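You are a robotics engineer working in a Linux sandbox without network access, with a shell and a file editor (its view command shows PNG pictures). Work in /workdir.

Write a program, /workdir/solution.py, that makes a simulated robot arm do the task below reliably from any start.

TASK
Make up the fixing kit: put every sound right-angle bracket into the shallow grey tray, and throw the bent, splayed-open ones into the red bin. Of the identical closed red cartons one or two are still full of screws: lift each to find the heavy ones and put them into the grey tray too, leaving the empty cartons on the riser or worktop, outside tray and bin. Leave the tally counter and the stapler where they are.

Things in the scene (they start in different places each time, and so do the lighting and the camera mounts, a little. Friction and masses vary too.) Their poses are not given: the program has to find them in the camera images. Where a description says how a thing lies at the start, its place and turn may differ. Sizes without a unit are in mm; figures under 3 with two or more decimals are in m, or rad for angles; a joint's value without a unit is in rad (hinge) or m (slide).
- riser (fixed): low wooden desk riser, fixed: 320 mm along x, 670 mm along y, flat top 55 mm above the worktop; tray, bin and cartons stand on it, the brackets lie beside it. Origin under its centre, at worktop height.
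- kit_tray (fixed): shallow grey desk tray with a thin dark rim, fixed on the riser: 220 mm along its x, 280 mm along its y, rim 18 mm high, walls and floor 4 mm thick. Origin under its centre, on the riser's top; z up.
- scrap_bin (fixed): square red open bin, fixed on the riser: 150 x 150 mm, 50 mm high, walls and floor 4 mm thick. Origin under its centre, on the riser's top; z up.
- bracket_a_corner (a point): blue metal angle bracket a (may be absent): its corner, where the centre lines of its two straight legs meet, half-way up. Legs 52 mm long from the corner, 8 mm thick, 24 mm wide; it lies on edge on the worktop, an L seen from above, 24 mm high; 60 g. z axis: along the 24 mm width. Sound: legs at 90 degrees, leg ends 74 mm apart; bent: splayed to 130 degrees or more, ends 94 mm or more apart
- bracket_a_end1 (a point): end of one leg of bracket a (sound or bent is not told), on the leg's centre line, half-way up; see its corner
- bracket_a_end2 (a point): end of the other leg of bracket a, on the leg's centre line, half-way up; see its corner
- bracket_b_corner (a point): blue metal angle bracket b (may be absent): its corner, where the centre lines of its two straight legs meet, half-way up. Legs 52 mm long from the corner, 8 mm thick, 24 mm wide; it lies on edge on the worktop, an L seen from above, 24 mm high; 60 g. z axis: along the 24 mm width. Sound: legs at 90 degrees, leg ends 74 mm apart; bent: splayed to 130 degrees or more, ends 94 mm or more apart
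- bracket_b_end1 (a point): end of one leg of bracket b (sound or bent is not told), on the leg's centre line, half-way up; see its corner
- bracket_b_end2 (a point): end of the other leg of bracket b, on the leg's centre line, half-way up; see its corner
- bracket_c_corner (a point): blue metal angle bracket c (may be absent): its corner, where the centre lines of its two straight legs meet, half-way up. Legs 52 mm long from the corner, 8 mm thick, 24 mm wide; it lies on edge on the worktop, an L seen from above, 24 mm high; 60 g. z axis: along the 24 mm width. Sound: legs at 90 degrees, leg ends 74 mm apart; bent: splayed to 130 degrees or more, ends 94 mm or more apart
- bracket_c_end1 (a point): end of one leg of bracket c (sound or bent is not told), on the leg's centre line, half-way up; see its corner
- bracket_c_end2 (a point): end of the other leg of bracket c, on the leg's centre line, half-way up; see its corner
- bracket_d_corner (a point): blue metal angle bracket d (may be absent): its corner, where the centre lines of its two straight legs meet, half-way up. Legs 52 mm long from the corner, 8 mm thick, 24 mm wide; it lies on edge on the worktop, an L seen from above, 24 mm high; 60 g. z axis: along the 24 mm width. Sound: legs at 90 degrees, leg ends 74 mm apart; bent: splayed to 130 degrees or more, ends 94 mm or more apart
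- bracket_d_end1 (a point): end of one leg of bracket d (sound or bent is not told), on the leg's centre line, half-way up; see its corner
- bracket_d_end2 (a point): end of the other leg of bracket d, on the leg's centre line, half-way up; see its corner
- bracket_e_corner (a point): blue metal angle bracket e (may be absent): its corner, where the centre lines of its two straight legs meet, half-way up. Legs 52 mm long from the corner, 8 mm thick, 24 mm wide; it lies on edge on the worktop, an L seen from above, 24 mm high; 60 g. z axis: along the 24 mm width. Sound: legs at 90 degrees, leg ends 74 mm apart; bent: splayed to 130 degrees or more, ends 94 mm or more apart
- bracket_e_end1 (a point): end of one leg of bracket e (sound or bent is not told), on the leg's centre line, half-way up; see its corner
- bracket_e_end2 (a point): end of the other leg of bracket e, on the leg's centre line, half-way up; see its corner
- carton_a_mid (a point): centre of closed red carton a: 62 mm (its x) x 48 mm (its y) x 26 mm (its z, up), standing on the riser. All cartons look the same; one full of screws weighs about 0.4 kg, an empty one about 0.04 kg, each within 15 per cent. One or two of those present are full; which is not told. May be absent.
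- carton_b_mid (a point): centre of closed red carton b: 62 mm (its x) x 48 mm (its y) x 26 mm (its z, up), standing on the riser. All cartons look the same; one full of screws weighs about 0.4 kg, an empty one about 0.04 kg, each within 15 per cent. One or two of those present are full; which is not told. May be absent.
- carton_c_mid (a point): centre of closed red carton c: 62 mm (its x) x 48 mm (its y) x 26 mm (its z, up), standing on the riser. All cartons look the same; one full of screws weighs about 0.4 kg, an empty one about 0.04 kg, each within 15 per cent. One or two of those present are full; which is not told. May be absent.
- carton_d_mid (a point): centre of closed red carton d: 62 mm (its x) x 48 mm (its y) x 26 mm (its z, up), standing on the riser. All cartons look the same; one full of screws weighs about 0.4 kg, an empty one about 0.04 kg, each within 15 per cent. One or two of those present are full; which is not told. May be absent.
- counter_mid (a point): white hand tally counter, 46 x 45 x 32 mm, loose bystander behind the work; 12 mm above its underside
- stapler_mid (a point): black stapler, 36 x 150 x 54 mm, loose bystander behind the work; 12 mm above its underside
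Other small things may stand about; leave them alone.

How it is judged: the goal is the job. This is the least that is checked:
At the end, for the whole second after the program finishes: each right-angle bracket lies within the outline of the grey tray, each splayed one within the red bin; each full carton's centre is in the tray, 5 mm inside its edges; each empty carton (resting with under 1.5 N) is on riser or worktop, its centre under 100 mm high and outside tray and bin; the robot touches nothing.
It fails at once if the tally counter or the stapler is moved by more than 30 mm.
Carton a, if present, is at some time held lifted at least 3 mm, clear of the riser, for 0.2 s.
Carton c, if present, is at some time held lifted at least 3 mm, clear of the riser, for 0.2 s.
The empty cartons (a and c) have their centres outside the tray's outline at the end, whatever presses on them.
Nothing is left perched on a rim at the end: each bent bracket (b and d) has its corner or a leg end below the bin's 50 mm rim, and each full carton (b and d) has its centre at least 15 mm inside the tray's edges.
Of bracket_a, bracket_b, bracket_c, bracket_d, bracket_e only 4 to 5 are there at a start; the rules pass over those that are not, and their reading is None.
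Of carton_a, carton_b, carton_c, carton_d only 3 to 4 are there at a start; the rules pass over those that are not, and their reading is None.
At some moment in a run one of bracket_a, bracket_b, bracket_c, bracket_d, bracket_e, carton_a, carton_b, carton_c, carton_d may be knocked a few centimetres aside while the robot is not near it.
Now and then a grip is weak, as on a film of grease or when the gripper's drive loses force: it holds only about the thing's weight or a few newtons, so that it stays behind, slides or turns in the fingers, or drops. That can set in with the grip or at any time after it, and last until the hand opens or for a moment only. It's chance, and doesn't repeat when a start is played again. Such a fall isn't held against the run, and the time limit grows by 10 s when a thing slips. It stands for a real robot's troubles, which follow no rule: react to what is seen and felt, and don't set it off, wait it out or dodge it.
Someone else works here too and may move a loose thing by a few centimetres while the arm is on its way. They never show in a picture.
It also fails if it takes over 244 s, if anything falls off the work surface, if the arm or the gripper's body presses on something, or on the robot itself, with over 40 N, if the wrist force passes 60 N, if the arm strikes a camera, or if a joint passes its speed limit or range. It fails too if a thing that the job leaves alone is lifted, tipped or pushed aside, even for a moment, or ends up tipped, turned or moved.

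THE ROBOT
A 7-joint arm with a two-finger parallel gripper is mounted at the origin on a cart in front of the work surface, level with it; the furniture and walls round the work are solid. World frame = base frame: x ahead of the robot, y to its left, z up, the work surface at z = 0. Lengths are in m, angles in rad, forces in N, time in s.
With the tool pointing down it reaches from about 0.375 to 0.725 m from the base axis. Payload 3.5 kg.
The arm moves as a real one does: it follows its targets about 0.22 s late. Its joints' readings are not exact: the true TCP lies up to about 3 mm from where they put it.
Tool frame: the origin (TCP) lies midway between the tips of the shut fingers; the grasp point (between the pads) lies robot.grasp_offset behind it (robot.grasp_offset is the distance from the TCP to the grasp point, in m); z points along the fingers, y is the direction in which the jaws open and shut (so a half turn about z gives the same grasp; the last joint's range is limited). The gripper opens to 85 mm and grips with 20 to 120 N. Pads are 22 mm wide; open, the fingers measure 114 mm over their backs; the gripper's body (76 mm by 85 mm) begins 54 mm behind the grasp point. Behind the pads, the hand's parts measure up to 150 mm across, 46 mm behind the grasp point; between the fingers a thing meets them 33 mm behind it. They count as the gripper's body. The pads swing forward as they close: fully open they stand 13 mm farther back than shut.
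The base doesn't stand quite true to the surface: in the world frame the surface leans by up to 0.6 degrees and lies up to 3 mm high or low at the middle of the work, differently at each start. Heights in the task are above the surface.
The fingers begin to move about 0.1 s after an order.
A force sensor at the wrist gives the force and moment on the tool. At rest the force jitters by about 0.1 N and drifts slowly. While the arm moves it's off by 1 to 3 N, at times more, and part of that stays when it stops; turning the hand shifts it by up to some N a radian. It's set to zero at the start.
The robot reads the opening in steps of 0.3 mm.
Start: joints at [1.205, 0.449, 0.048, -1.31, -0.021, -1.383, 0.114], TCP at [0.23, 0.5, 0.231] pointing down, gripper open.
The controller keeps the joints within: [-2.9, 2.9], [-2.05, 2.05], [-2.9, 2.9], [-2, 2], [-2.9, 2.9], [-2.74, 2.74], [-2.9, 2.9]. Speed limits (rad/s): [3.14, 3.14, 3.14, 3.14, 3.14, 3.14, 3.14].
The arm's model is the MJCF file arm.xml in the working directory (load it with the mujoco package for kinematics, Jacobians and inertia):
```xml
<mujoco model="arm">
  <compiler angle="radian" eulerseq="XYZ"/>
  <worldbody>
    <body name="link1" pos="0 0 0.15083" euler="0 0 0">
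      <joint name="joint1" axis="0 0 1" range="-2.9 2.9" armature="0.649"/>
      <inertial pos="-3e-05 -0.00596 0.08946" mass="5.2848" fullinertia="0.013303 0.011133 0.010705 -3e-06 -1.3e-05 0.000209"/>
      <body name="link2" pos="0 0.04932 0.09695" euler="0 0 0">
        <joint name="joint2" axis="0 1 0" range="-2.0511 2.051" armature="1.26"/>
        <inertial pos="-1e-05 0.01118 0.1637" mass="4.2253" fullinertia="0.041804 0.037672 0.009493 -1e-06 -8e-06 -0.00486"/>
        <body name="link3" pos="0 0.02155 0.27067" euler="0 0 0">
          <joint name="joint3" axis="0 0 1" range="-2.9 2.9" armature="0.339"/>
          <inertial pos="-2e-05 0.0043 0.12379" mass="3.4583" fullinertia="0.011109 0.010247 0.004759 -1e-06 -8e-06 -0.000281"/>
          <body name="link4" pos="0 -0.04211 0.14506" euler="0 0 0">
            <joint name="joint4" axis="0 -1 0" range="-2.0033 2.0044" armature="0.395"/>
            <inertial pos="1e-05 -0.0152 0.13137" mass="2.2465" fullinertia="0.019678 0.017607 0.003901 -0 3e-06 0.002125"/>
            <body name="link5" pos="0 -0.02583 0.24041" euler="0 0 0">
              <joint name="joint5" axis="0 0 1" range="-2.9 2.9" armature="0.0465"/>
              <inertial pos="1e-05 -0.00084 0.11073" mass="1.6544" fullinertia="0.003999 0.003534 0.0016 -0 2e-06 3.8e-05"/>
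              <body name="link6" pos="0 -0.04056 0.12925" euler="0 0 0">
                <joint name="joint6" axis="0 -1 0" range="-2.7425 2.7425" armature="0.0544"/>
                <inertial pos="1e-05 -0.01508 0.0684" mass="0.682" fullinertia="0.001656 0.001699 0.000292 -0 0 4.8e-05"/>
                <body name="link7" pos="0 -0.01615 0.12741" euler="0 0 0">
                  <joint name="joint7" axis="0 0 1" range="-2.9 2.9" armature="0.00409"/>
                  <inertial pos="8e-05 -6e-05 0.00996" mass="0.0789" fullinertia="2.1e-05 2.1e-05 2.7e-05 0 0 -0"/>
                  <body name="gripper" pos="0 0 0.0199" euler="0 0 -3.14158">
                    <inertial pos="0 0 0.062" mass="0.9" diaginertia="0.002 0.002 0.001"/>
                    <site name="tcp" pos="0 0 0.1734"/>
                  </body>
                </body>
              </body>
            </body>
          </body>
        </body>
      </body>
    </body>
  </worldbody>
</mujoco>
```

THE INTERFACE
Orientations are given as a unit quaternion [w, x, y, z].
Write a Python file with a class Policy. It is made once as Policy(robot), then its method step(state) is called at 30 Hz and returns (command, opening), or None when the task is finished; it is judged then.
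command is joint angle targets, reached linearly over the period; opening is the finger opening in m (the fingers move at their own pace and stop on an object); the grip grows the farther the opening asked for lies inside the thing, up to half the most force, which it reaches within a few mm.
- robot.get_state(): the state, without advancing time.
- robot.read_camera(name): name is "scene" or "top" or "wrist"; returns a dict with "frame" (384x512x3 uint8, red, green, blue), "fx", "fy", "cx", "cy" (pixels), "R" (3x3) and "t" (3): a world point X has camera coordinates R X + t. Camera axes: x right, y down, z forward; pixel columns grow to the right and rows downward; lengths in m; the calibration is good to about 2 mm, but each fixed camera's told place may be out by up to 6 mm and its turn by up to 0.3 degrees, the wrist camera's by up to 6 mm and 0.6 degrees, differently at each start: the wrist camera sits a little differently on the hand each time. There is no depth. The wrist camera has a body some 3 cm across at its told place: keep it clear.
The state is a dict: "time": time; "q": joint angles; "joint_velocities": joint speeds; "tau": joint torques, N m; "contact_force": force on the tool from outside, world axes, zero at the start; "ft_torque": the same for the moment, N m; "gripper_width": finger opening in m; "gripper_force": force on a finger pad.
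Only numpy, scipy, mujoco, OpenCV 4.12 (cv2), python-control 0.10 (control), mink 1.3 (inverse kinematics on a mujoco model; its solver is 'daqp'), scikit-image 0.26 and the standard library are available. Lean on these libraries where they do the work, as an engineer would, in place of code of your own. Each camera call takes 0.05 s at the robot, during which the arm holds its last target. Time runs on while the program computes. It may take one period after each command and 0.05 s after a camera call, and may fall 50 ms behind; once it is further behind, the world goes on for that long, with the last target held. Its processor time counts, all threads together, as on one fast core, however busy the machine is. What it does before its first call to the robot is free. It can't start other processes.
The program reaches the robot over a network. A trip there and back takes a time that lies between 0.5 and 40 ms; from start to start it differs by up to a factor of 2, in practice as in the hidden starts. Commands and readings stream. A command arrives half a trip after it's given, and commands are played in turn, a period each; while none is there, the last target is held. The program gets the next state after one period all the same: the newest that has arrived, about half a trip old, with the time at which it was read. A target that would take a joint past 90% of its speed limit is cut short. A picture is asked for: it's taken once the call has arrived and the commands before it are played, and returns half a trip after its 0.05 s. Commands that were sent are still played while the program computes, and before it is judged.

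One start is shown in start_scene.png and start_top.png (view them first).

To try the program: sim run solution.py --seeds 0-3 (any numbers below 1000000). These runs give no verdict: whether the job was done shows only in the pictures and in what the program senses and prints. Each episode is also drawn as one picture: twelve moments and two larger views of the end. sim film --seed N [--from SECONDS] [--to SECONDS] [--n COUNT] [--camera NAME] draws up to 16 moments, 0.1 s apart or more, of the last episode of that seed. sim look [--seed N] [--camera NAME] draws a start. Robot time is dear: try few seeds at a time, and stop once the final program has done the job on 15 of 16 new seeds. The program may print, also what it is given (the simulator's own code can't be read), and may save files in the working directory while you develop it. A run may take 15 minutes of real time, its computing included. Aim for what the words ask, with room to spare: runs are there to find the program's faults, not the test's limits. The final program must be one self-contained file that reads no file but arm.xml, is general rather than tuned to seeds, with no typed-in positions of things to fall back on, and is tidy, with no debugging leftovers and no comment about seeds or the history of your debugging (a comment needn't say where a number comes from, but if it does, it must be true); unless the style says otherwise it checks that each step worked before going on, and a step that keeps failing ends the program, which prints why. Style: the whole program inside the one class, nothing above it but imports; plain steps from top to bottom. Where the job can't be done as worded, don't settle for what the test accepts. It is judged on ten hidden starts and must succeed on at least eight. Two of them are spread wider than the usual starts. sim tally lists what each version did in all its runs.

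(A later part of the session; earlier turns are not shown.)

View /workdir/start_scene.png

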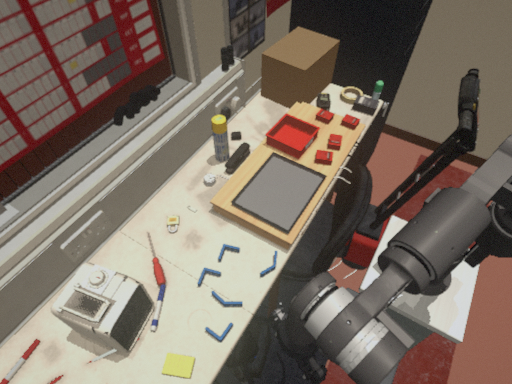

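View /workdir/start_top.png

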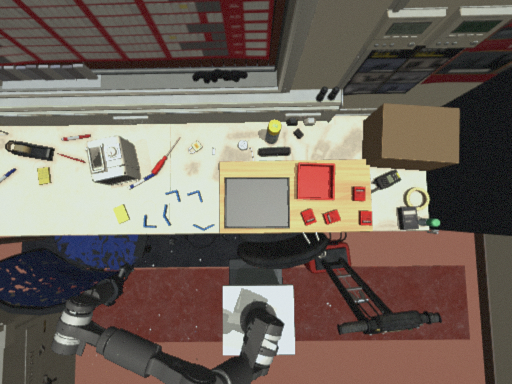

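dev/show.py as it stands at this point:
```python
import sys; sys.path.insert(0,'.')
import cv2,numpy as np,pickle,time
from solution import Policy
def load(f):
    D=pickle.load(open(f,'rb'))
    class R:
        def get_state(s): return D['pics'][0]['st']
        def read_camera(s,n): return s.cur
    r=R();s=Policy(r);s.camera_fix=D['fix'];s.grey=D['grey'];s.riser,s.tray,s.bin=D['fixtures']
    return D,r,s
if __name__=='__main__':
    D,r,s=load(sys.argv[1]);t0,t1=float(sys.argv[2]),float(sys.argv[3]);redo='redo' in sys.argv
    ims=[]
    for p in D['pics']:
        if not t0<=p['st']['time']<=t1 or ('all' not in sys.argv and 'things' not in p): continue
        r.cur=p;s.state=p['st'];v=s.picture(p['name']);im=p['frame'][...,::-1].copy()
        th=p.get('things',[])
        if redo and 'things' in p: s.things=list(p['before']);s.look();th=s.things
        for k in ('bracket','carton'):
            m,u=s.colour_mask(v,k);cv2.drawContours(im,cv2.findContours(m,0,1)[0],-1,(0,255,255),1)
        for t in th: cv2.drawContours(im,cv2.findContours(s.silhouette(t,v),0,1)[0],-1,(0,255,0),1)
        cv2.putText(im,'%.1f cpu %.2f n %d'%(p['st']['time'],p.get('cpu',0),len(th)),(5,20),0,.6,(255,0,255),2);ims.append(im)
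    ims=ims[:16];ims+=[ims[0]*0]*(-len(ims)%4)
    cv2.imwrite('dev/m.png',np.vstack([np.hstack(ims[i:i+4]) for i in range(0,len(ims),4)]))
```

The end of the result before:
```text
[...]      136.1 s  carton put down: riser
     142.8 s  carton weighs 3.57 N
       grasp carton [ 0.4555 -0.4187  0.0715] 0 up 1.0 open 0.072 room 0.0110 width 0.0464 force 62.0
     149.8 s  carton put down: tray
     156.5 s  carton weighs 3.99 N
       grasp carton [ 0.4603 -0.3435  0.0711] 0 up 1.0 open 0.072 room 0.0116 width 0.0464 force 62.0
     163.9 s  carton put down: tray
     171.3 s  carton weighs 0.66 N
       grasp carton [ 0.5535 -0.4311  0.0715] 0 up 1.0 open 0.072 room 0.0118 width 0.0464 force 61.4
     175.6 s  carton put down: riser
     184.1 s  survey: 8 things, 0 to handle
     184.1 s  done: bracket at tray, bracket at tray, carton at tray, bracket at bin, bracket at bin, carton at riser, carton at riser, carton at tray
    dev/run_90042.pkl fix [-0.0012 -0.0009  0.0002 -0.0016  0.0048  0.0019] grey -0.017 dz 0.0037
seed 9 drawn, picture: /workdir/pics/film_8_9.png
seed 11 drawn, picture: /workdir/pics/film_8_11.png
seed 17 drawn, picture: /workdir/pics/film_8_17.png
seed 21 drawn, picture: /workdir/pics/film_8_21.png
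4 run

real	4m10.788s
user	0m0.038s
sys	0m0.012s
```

```bash
cd /workdir; python dev/show.py dev/run_78952.pkl 15 48 all; cp dev/m.png dev/a.png; python dev/show.py dev/run_78952.pkl 88 160; cp dev/m.png dev/b.png;  python dev/show.py dev/run_67751.pkl 110 166 ; cp dev/m.png dev/c.png
```

View /workdir/dev/a.png

View /workdir/dev/b.png

View /workdir/dev/c.png

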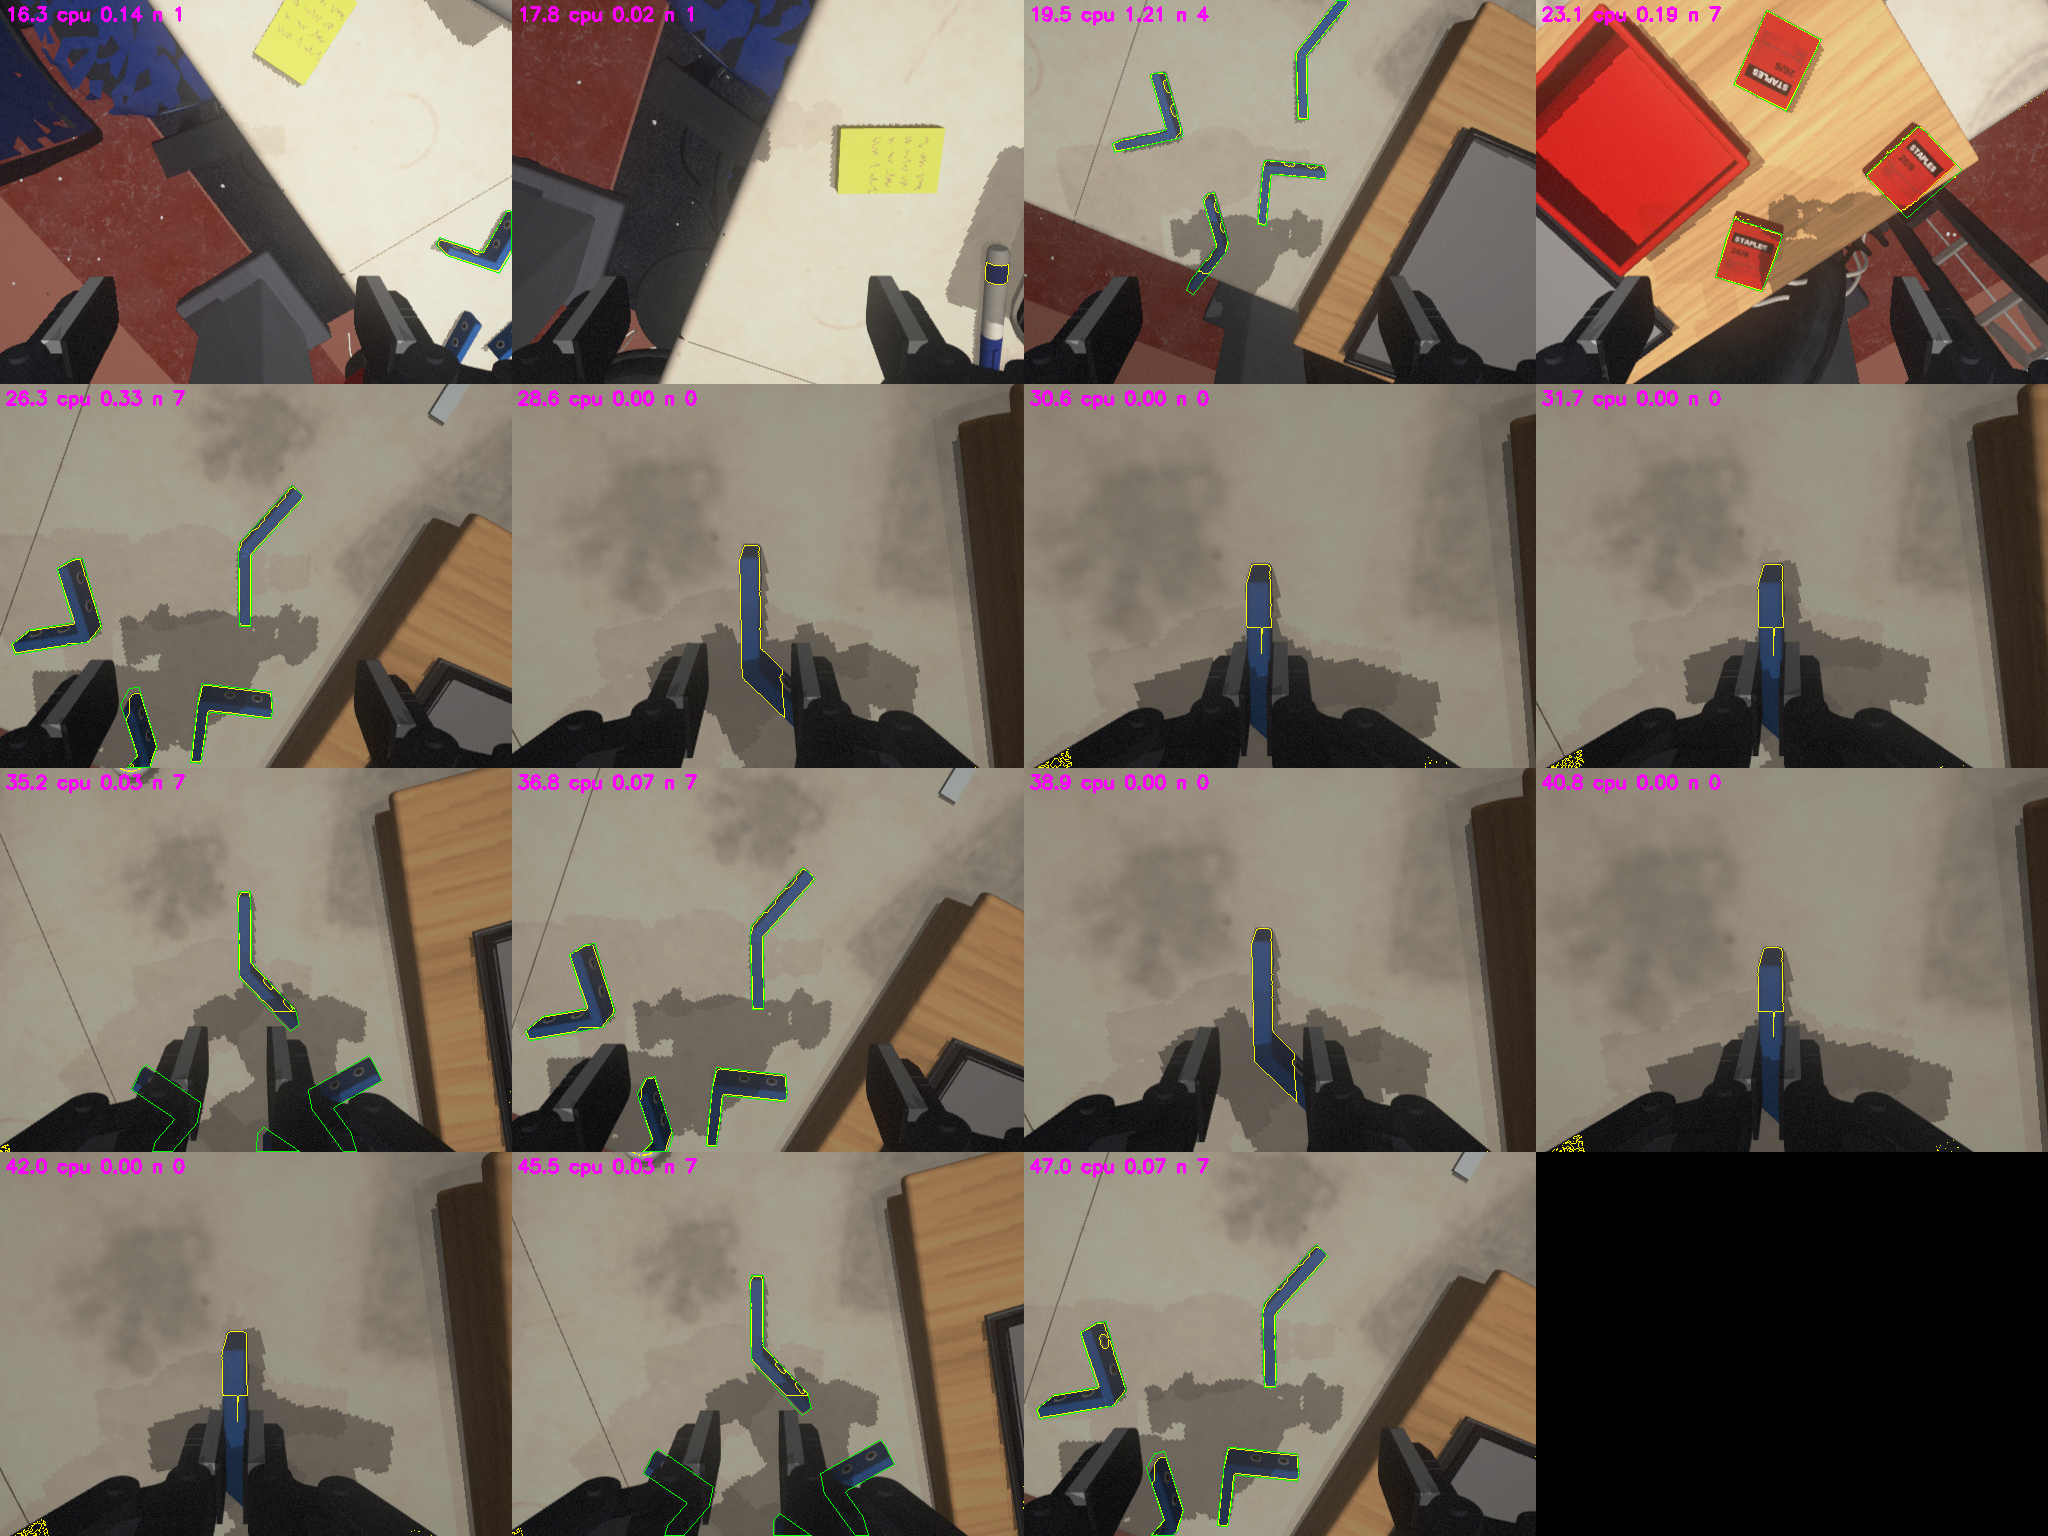

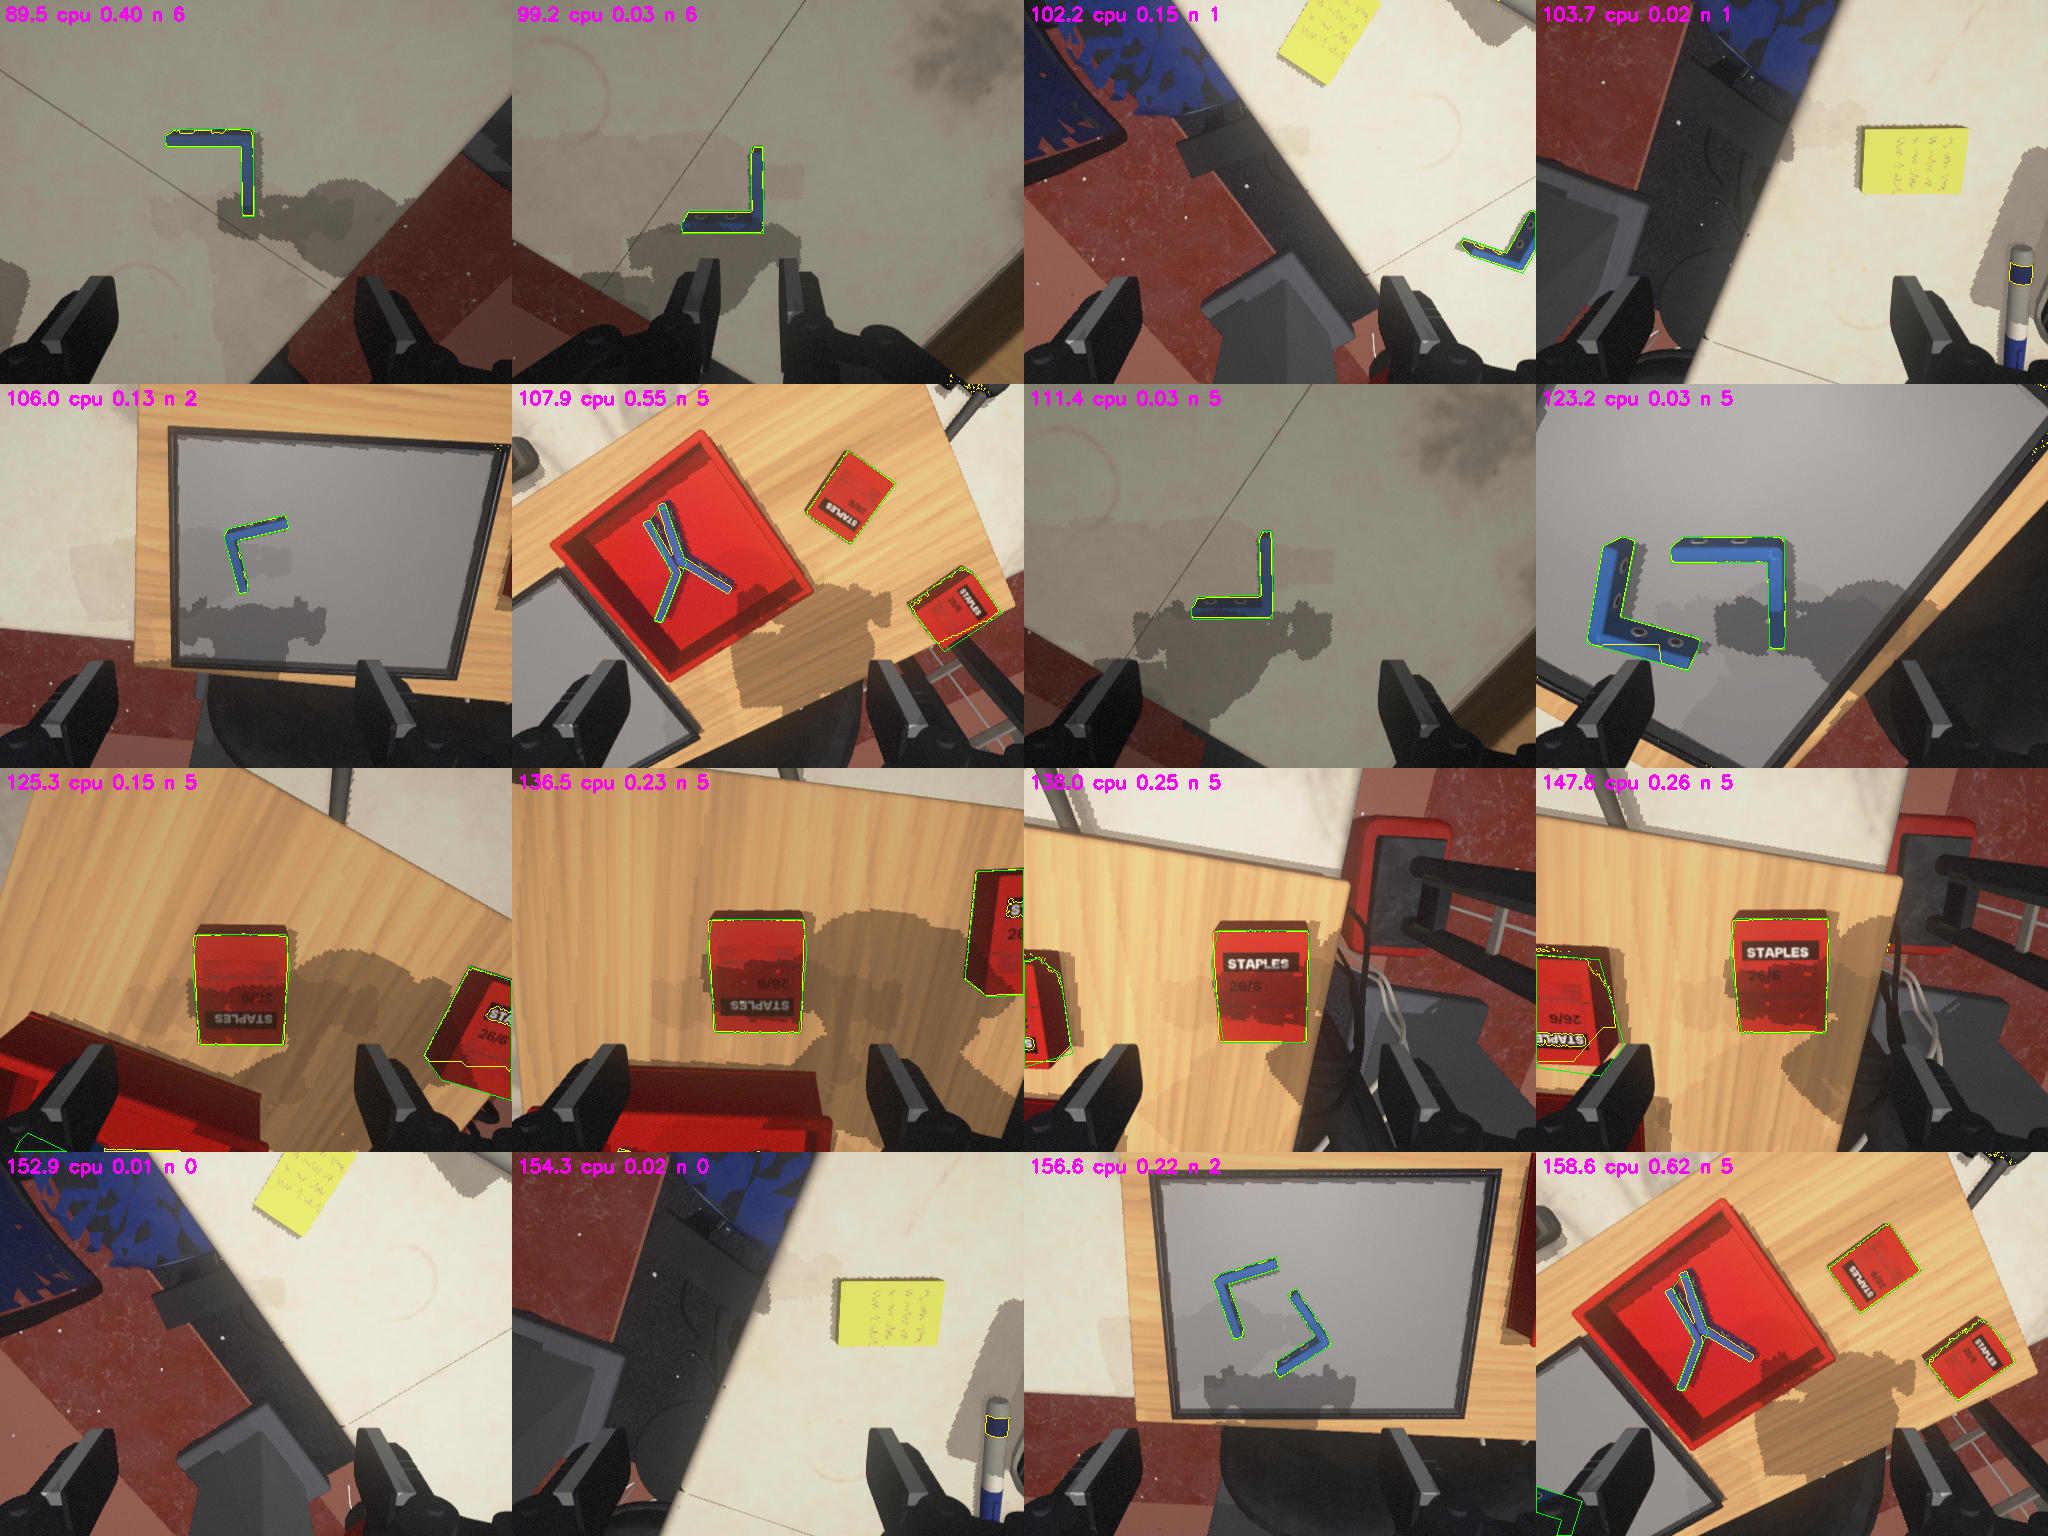

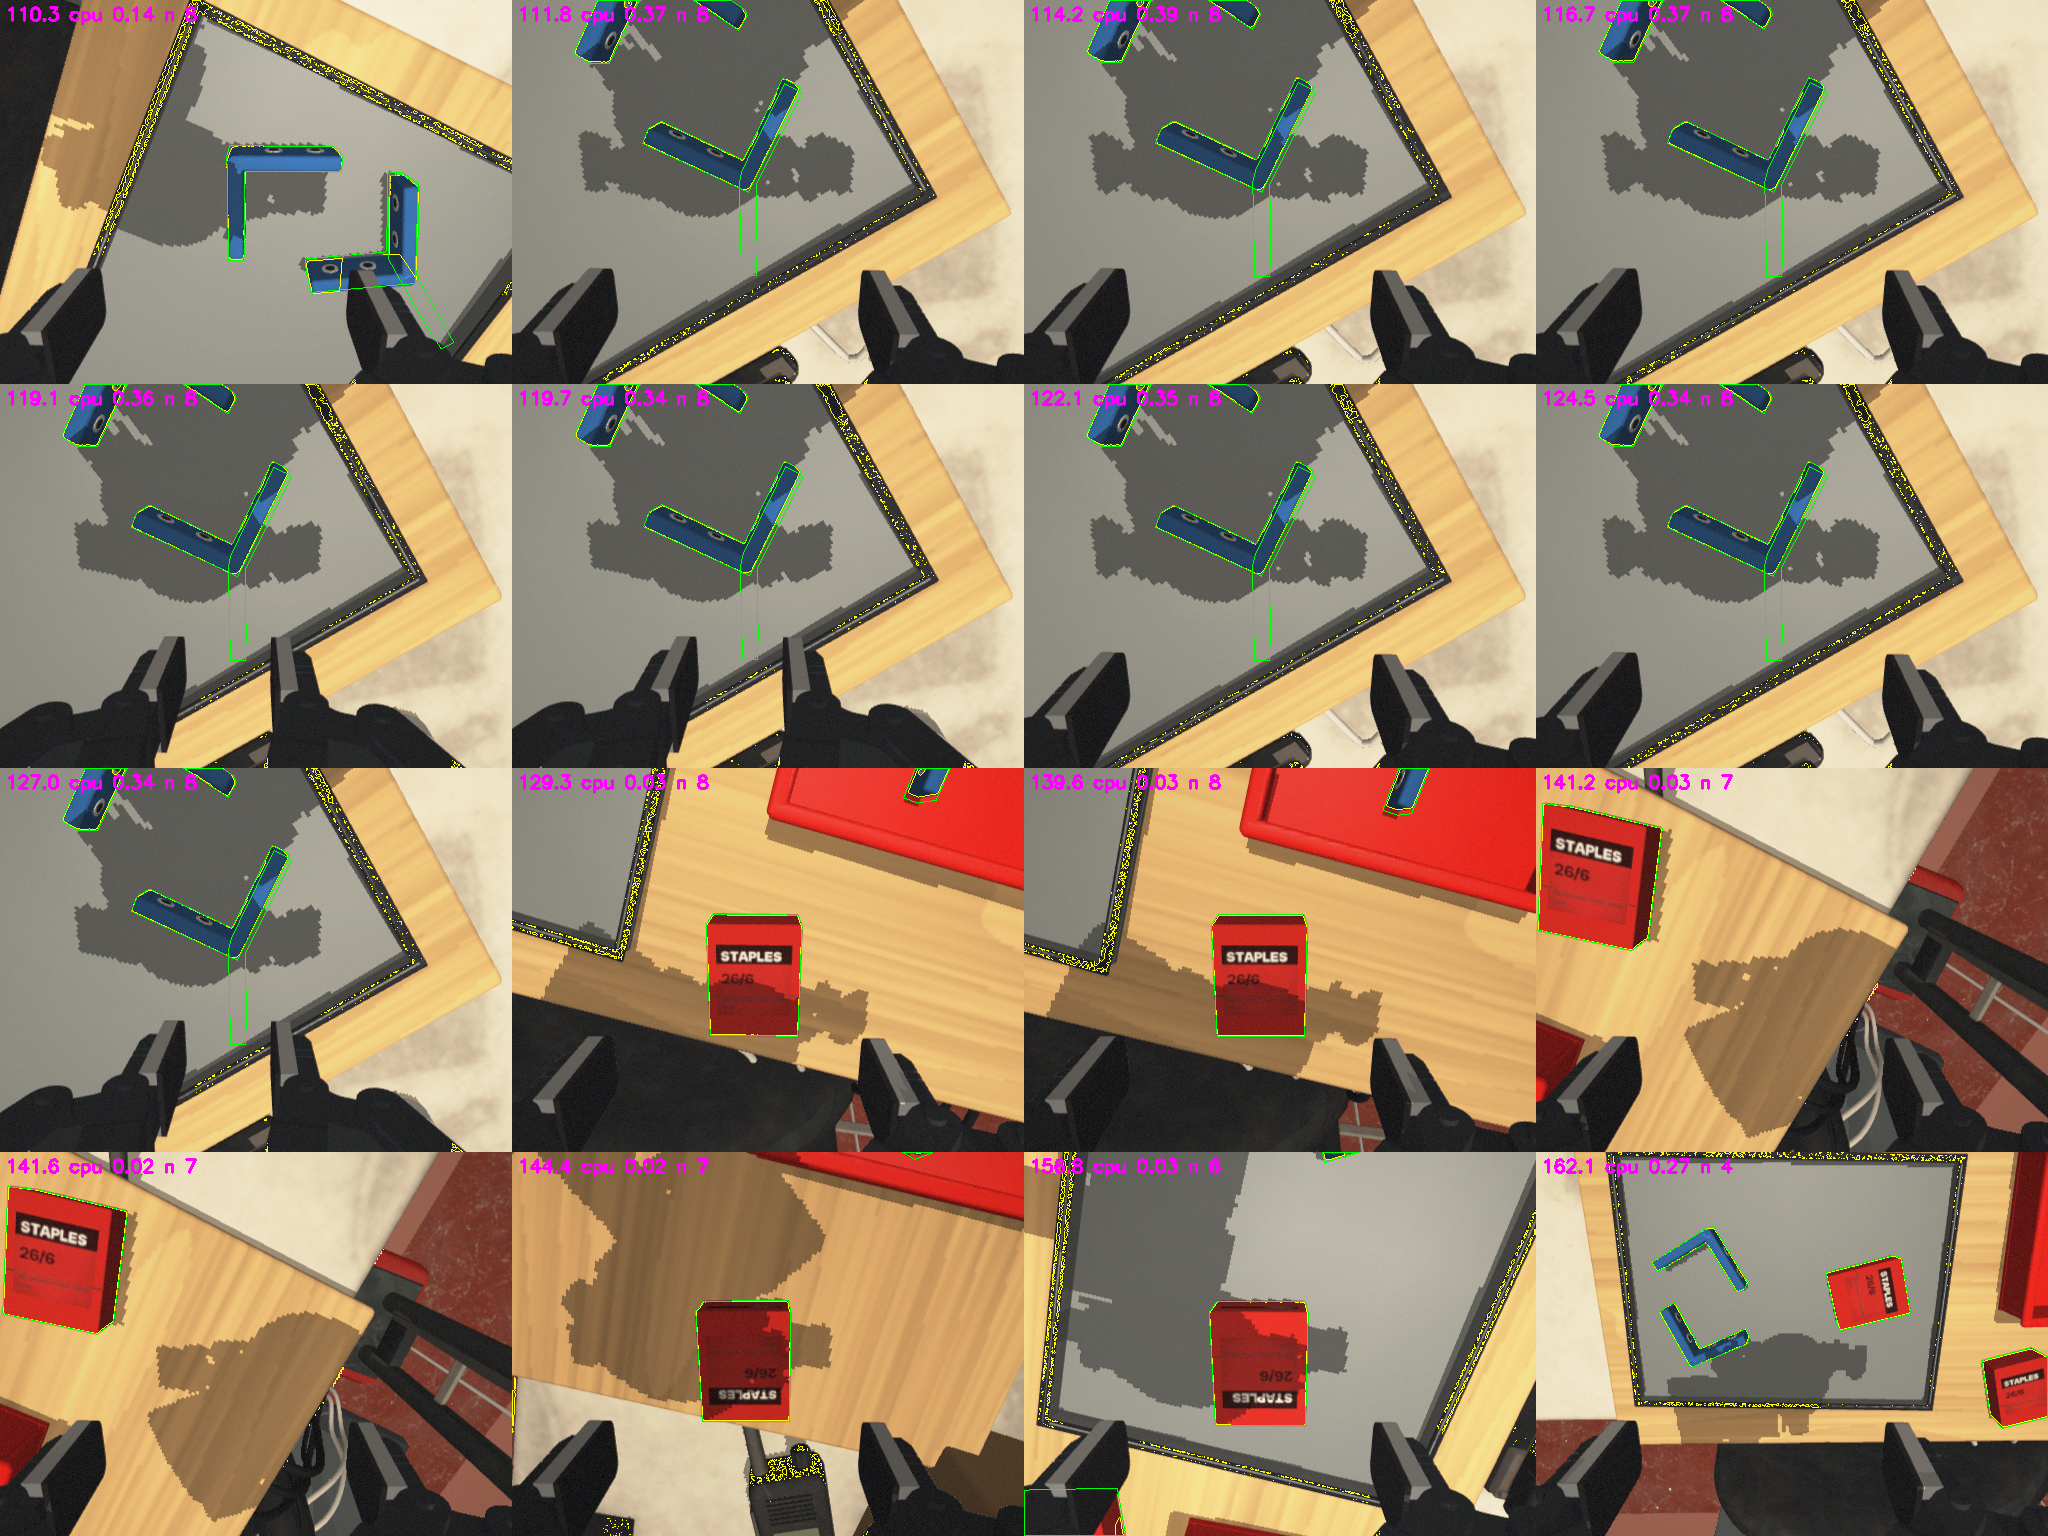

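```bash
cd /workdir; cat > dev/t.py <<'E'
from show import *
np.set_printoptions(precision=3,suppress=True,linewidth=200)
ims=[]
for f in ('78952','67751'):
    D,r,s=load(f'dev/run_{f}.pkl')
    tops=[p for p in D['pics'] if p['name']=='top']
    for p in (tops[1],tops[-1]):
        r.cur=p;v=s.picture('top');im=cv2.resize(p['frame'][130:260,120:400,::-1],None,fx=3.5,fy=3.5,interpolation=0)
        for k in ('bracket','carton'):
            m,u=s.colour_mask(v,k);cv2.drawContours(im,cv2.findContours(cv2.resize(m[130:260,120:400],None,fx=3.5,fy=3.5,interpolation=0),0,1)[0],-1,(0,255,0),1)
        ims.append(im)
    for p in D['pics']:
        if 'things' in p and (55<p['st']['time']<110 and f=='78952' or p['st']['time']>140 and f!='78952'): print('%.1f'%p['st']['time'],[(t.kind[0],*t.pos.round(3).tolist(),round(np.degrees(t.angle))) for t in p['things']])
cv2.imwrite('dev/m.png',np.vstack([np.hstack(ims[i:i+2]) for i in (0,2)]))
# colours of side faces and background
for f in ('46962','78952','15409','67751','90042'):
    D,r,s=load(f'dev/run_{f}.pkl');out={'bracket':[],'carton':[],'bg':[]}
    for p in D['pics']:
        if 'things' not in p: continue
        r.cur=p;s.state=p['st'];v=s.picture('wrist');im=cv2.GaussianBlur(p['frame'].astype('f'),(5,5),1)
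        for t in p['things']:
            if s.apart(t.pos,p['pose'])>.04: continue
            t=s.rested(t);C=s.corners(t);side=cv2.erode(s.draw(v,C),np.ones((5,5)))&(1-s.grow(s.draw(v,C[:,1::2]),2))&(1-v.hidden)
            if side.sum()>50: out[t.kind].append(np.median(im[side>0],0))
    print(f,s.grey)
    for k,key in (('bracket',lambda c:c[2]/c[0]),('carton',lambda c:c[0]/c[1])): print(' ',k,np.array(sorted(out[k],key=key)[:4]).round().tolist())
E
PYTHONPATH=dev python dev/t.py
```

View /workdir/dev/m.png

```text
Traceback (most recent call last):
  File "/workdir/dev/t.py", line 1, in <module>
    from show import *
  File "/workdir/dev/show.py", line 2, in <module>
    import cv2,numpy as np,pickle,time
ModuleNotFoundError: No module named 'cv2'
```

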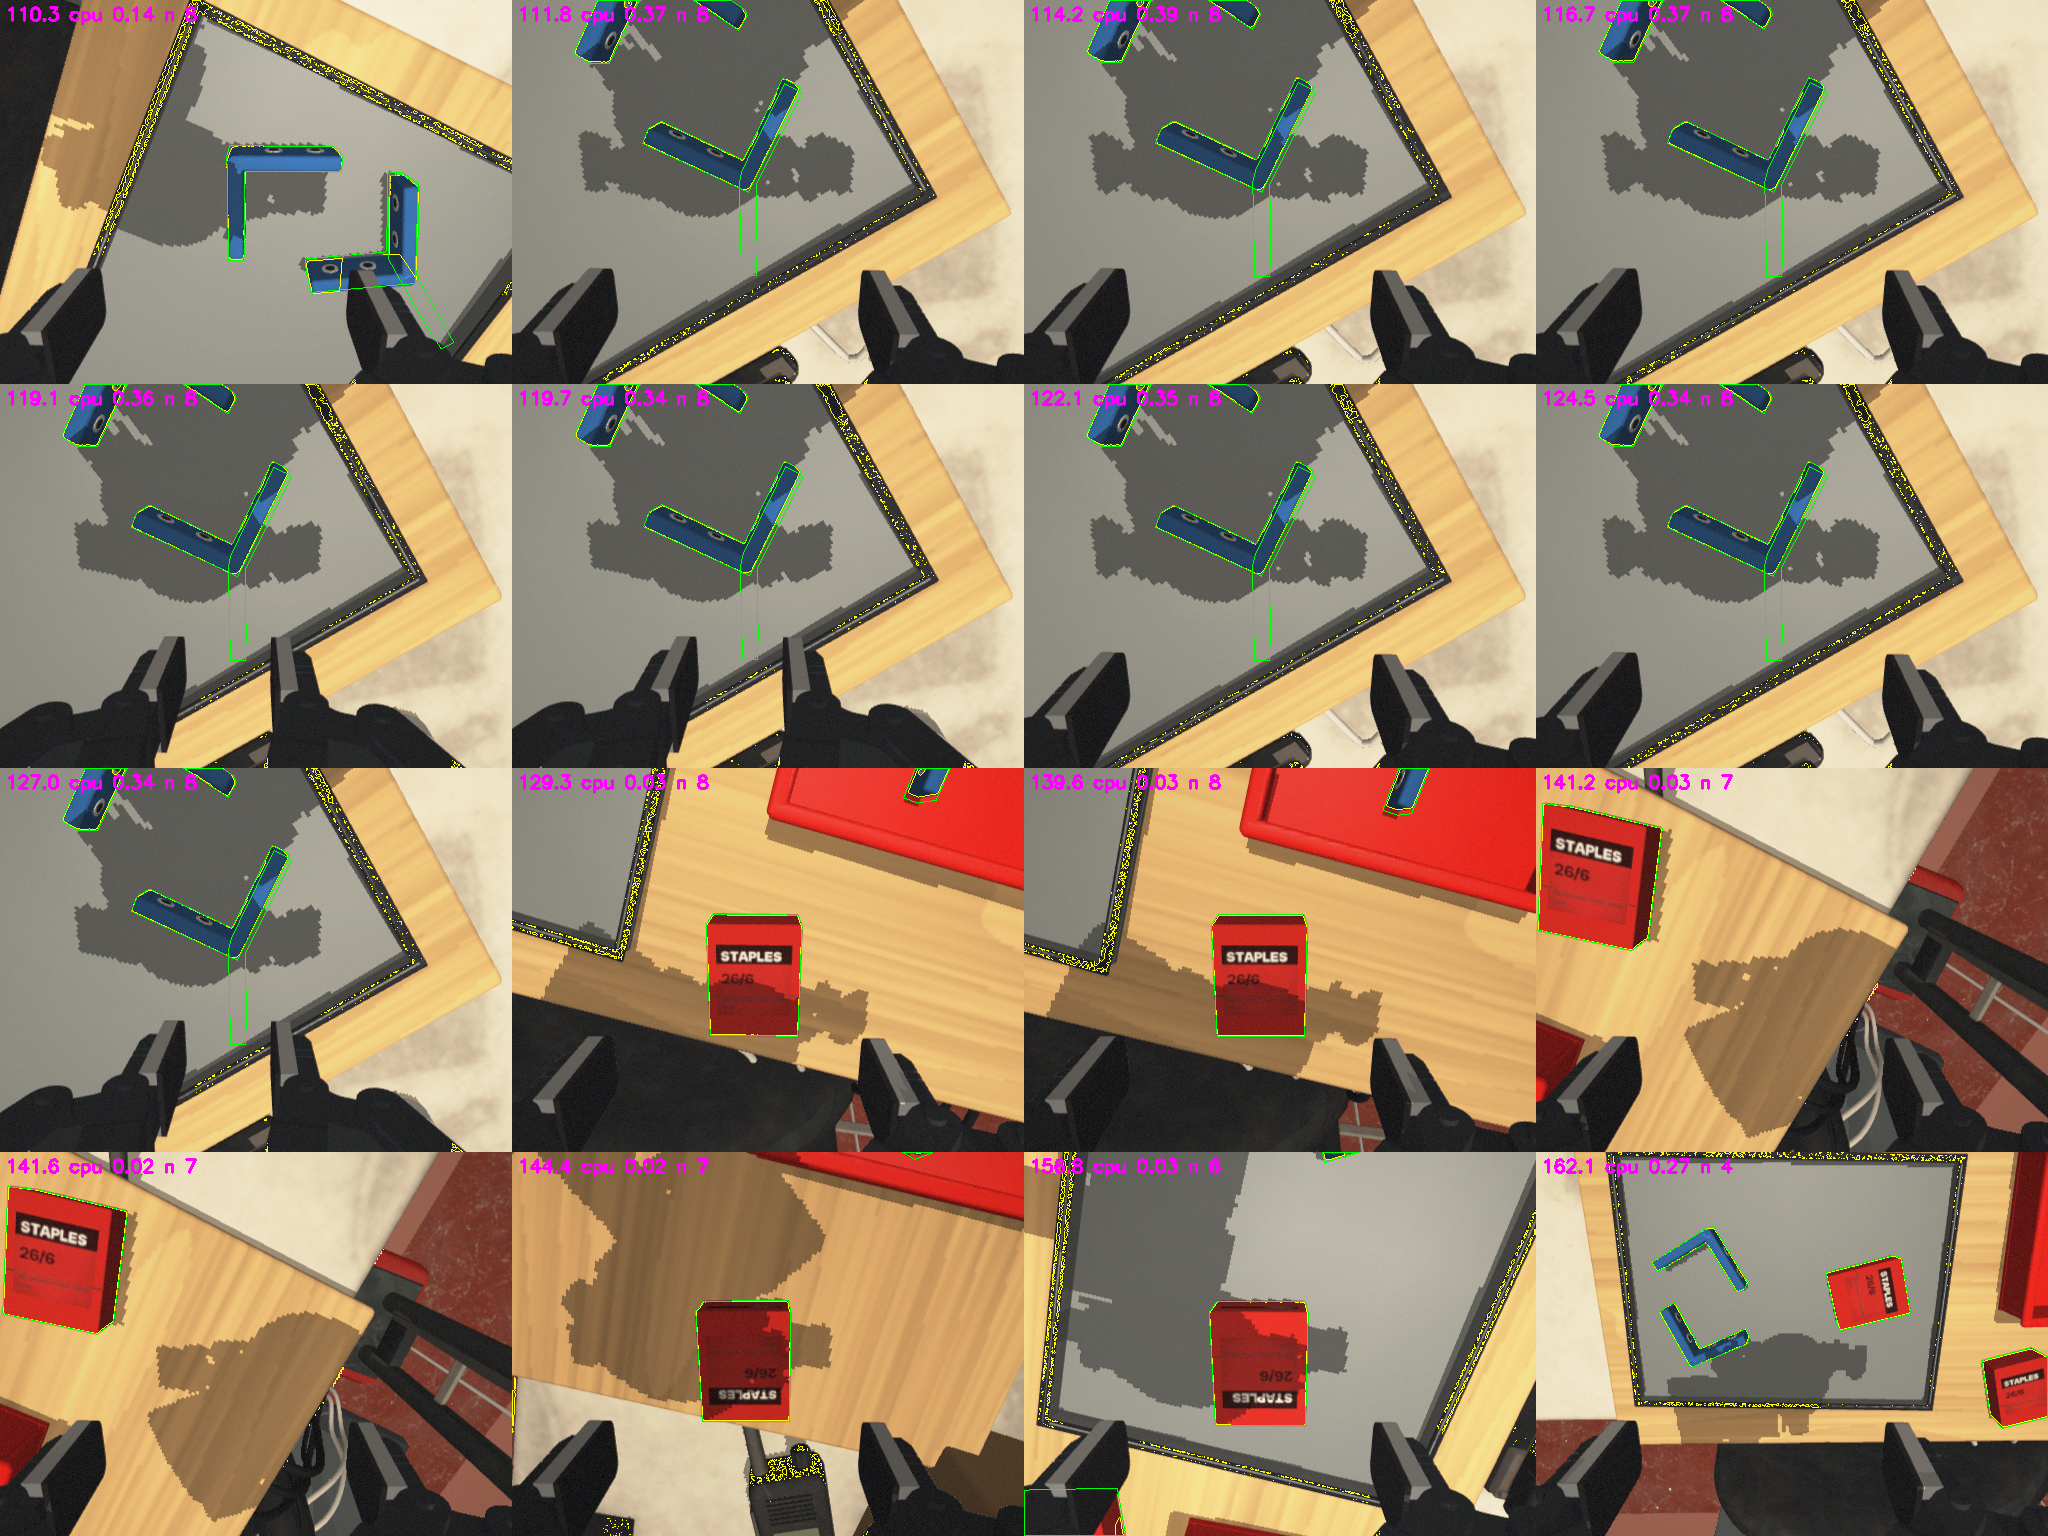

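```bash
cd /workdir; python dev/t.py
```

View /workdir/dev/m.png

```text
58.6 [('c', 0.57, -0.404, 0.069, 0), ('c', 0.423, -0.447, 0.07, 0), ('b', 0.513, 0.36, 0.006, 93), ('b', 0.493, 0.226, 0.009, 91), ('b', 0.435, 0.271, 0.018, 128), ('b', 0.591, -0.262, 0.065, 137)]
61.6 [('c', 0.57, -0.404, 0.069, 0), ('c', 0.423, -0.447, 0.07, 0), ('b', 0.591, -0.262, 0.065, 137), ('b', 0.517, 0.362, 0.008, 89), ('b', 0.496, 0.228, 0.013, 90), ('b', 0.43, 0.271, 0.017, 128)]
73.1 [('c', 0.57, -0.404, 0.069, 0), ('c', 0.423, -0.447, 0.07, 0), ('b', 0.517, 0.362, 0.008, 89), ('b', 0.496, 0.228, 0.013, 90), ('b', 0.593, -0.232, 0.074, 132), ('b', 0.596, -0.257, 0.071, 139)]
76.1 [('c', 0.57, -0.404, 0.069, 0), ('c', 0.423, -0.447, 0.07, 0), ('b', 0.593, -0.232, 0.074, 132), ('b', 0.596, -0.257, 0.071, 139), ('b', 0.516, 0.361, 0.009, 90), ('b', 0.494, 0.229, 0.008, 90)]
87.4 [('c', 0.57, -0.404, 0.069, 0), ('c', 0.423, -0.447, 0.07, 0), ('b', 0.593, -0.232, 0.074, 132), ('b', 0.596, -0.257, 0.071, 139), ('b', 0.516, 0.361, 0.009, 90), ('b', 0.534, 0.062, 0.072, 90)]
89.5 [('c', 0.57, -0.404, 0.069, 0), ('c', 0.423, -0.447, 0.07, 0), ('b', 0.593, -0.232, 0.074, 132), ('b', 0.596, -0.257, 0.071, 139), ('b', 0.534, 0.062, 0.072, 90), ('b', 0.517, 0.359, 0.01, 90)]
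99.2 [('c', 0.57, -0.404, 0.069, 0), ('c', 0.423, -0.447, 0.07, 0), ('b', 0.593, -0.232, 0.074, 132), ('b', 0.596, -0.257, 0.071, 139), ('b', 0.534, 0.062, 0.072, 90), ('b', 0.516, 0.358, 0.008, 90)]
102.2 [('b', 0.519, 0.359, 0.011, 90)]
103.7 [('b', 0.519, 0.359, 0.011, 90)]
106.0 [('b', 0.519, 0.359, 0.011, 90), ('b', 0.534, 0.062, 0.073, 91)]
107.9 [('b', 0.519, 0.359, 0.011, 90), ('b', 0.534, 0.062, 0.073, 91), ('b', 0.594, -0.24, 0.087, 143), ('c', 0.569, -0.406, 0.068, 0), ('c', 0.426, -0.447, 0.068, 0)]
141.2 [('b', 0.604, -0.26, 0.067, 139), ('b', 0.626, -0.29, 0.067, 131), ('b', 0.506, 0.069, 0.073, 90), ('b', 0.606, 0.059, 0.068, 154), ('b', 0.581, 0.06, 0.073, 90), ('c', 0.455, -0.226, 0.066, 0), ('c', 0.553, -0.454, 0.063, 0)]
141.6 [('b', 0.604, -0.26, 0.067, 139), ('b', 0.626, -0.29, 0.067, 131), ('b', 0.506, 0.069, 0.073, 90), ('b', 0.606, 0.059, 0.068, 154), ('b', 0.581, 0.06, 0.073, 90), ('c', 0.455, -0.226, 0.066, 0), ('c', 0.553, -0.454, 0.063, 0)]
144.4 [('b', 0.604, -0.26, 0.067, 139), ('b', 0.626, -0.29, 0.067, 131), ('b', 0.506, 0.069, 0.073, 90), ('b', 0.606, 0.059, 0.068, 154), ('b', 0.581, 0.06, 0.073, 90), ('c', 0.455, -0.226, 0.066, 0), ('c', 0.551, -0.456, 0.064, 0)]
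156.8 [('b', 0.604, -0.26, 0.067, 139), ('b', 0.626, -0.29, 0.067, 131), ('b', 0.506, 0.069, 0.073, 90), ('b', 0.581, 0.06, 0.073, 90), ('c', 0.455, -0.226, 0.066, 0), ('c', 0.549, -0.079, 0.072, 0)]
162.1 [('b', 0.505, 0.07, 0.071, 91), ('b', 0.581, 0.061, 0.071, 90), ('c', 0.548, -0.079, 0.07, 0), ('c', 0.454, -0.229, 0.064, 0)]
163.9 [('b', 0.505, 0.07, 0.071, 91), ('b', 0.581, 0.061, 0.071, 90), ('c', 0.548, -0.079, 0.07, 0), ('b', 0.625, -0.289, 0.066, 131), ('b', 0.603, -0.259, 0.066, 138), ('c', 0.453, -0.225, 0.064, 0)]
46962 -0.0073043695
  bracket [[51.0, 57.0, 70.0], [40.0, 46.0, 57.0], [43.0, 50.0, 64.0], [50.0, 63.0, 88.0]]
  carton [[106.0, 46.0, 36.0], [105.0, 44.0, 35.0], [161.0, 55.0, 44.0], [165.0, 53.0, 43.0]]
78952 -0.02540477
  bracket [[105.0, 71.0, 99.0], [58.0, 60.0, 66.0], [54.0, 56.0, 62.0], [48.0, 50.0, 56.0]]
  carton [[210.0, 65.0, 52.0], [208.0, 62.0, 49.0], [175.0, 48.0, 38.0], [181.0, 49.0, 38.0]]
15409 0.007883207
  bracket [[63.0, 90.0, 135.0], [39.0, 58.0, 90.0], [26.0, 42.0, 65.0], [26.0, 42.0, 65.0]]
  carton [[99.0, 31.0, 29.0], [86.0, 25.0, 22.0], [95.0, 26.0, 24.0], [144.0, 36.0, 33.0]]
67751 -0.042284794
  bracket [[36.0, 47.0, 58.0], [51.0, 67.0, 92.0], [42.0, 56.0, 76.0], [41.0, 55.0, 76.0]]
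  carton [[100.0, 32.0, 29.0], [74.0, 23.0, 21.0], [115.0, 29.0, 26.0], [109.0, 27.0, 24.0]]
90042 -0.016654767
  bracket [[40.0, 56.0, 82.0], [35.0, 50.0, 76.0], [21.0, 31.0, 48.0], [21.0, 31.0, 48.0]]
  carton [[68.0, 22.0, 21.0], [80.0, 26.0, 24.0], [92.0, 27.0, 24.0], [98.0, 28.0, 26.0]]
```

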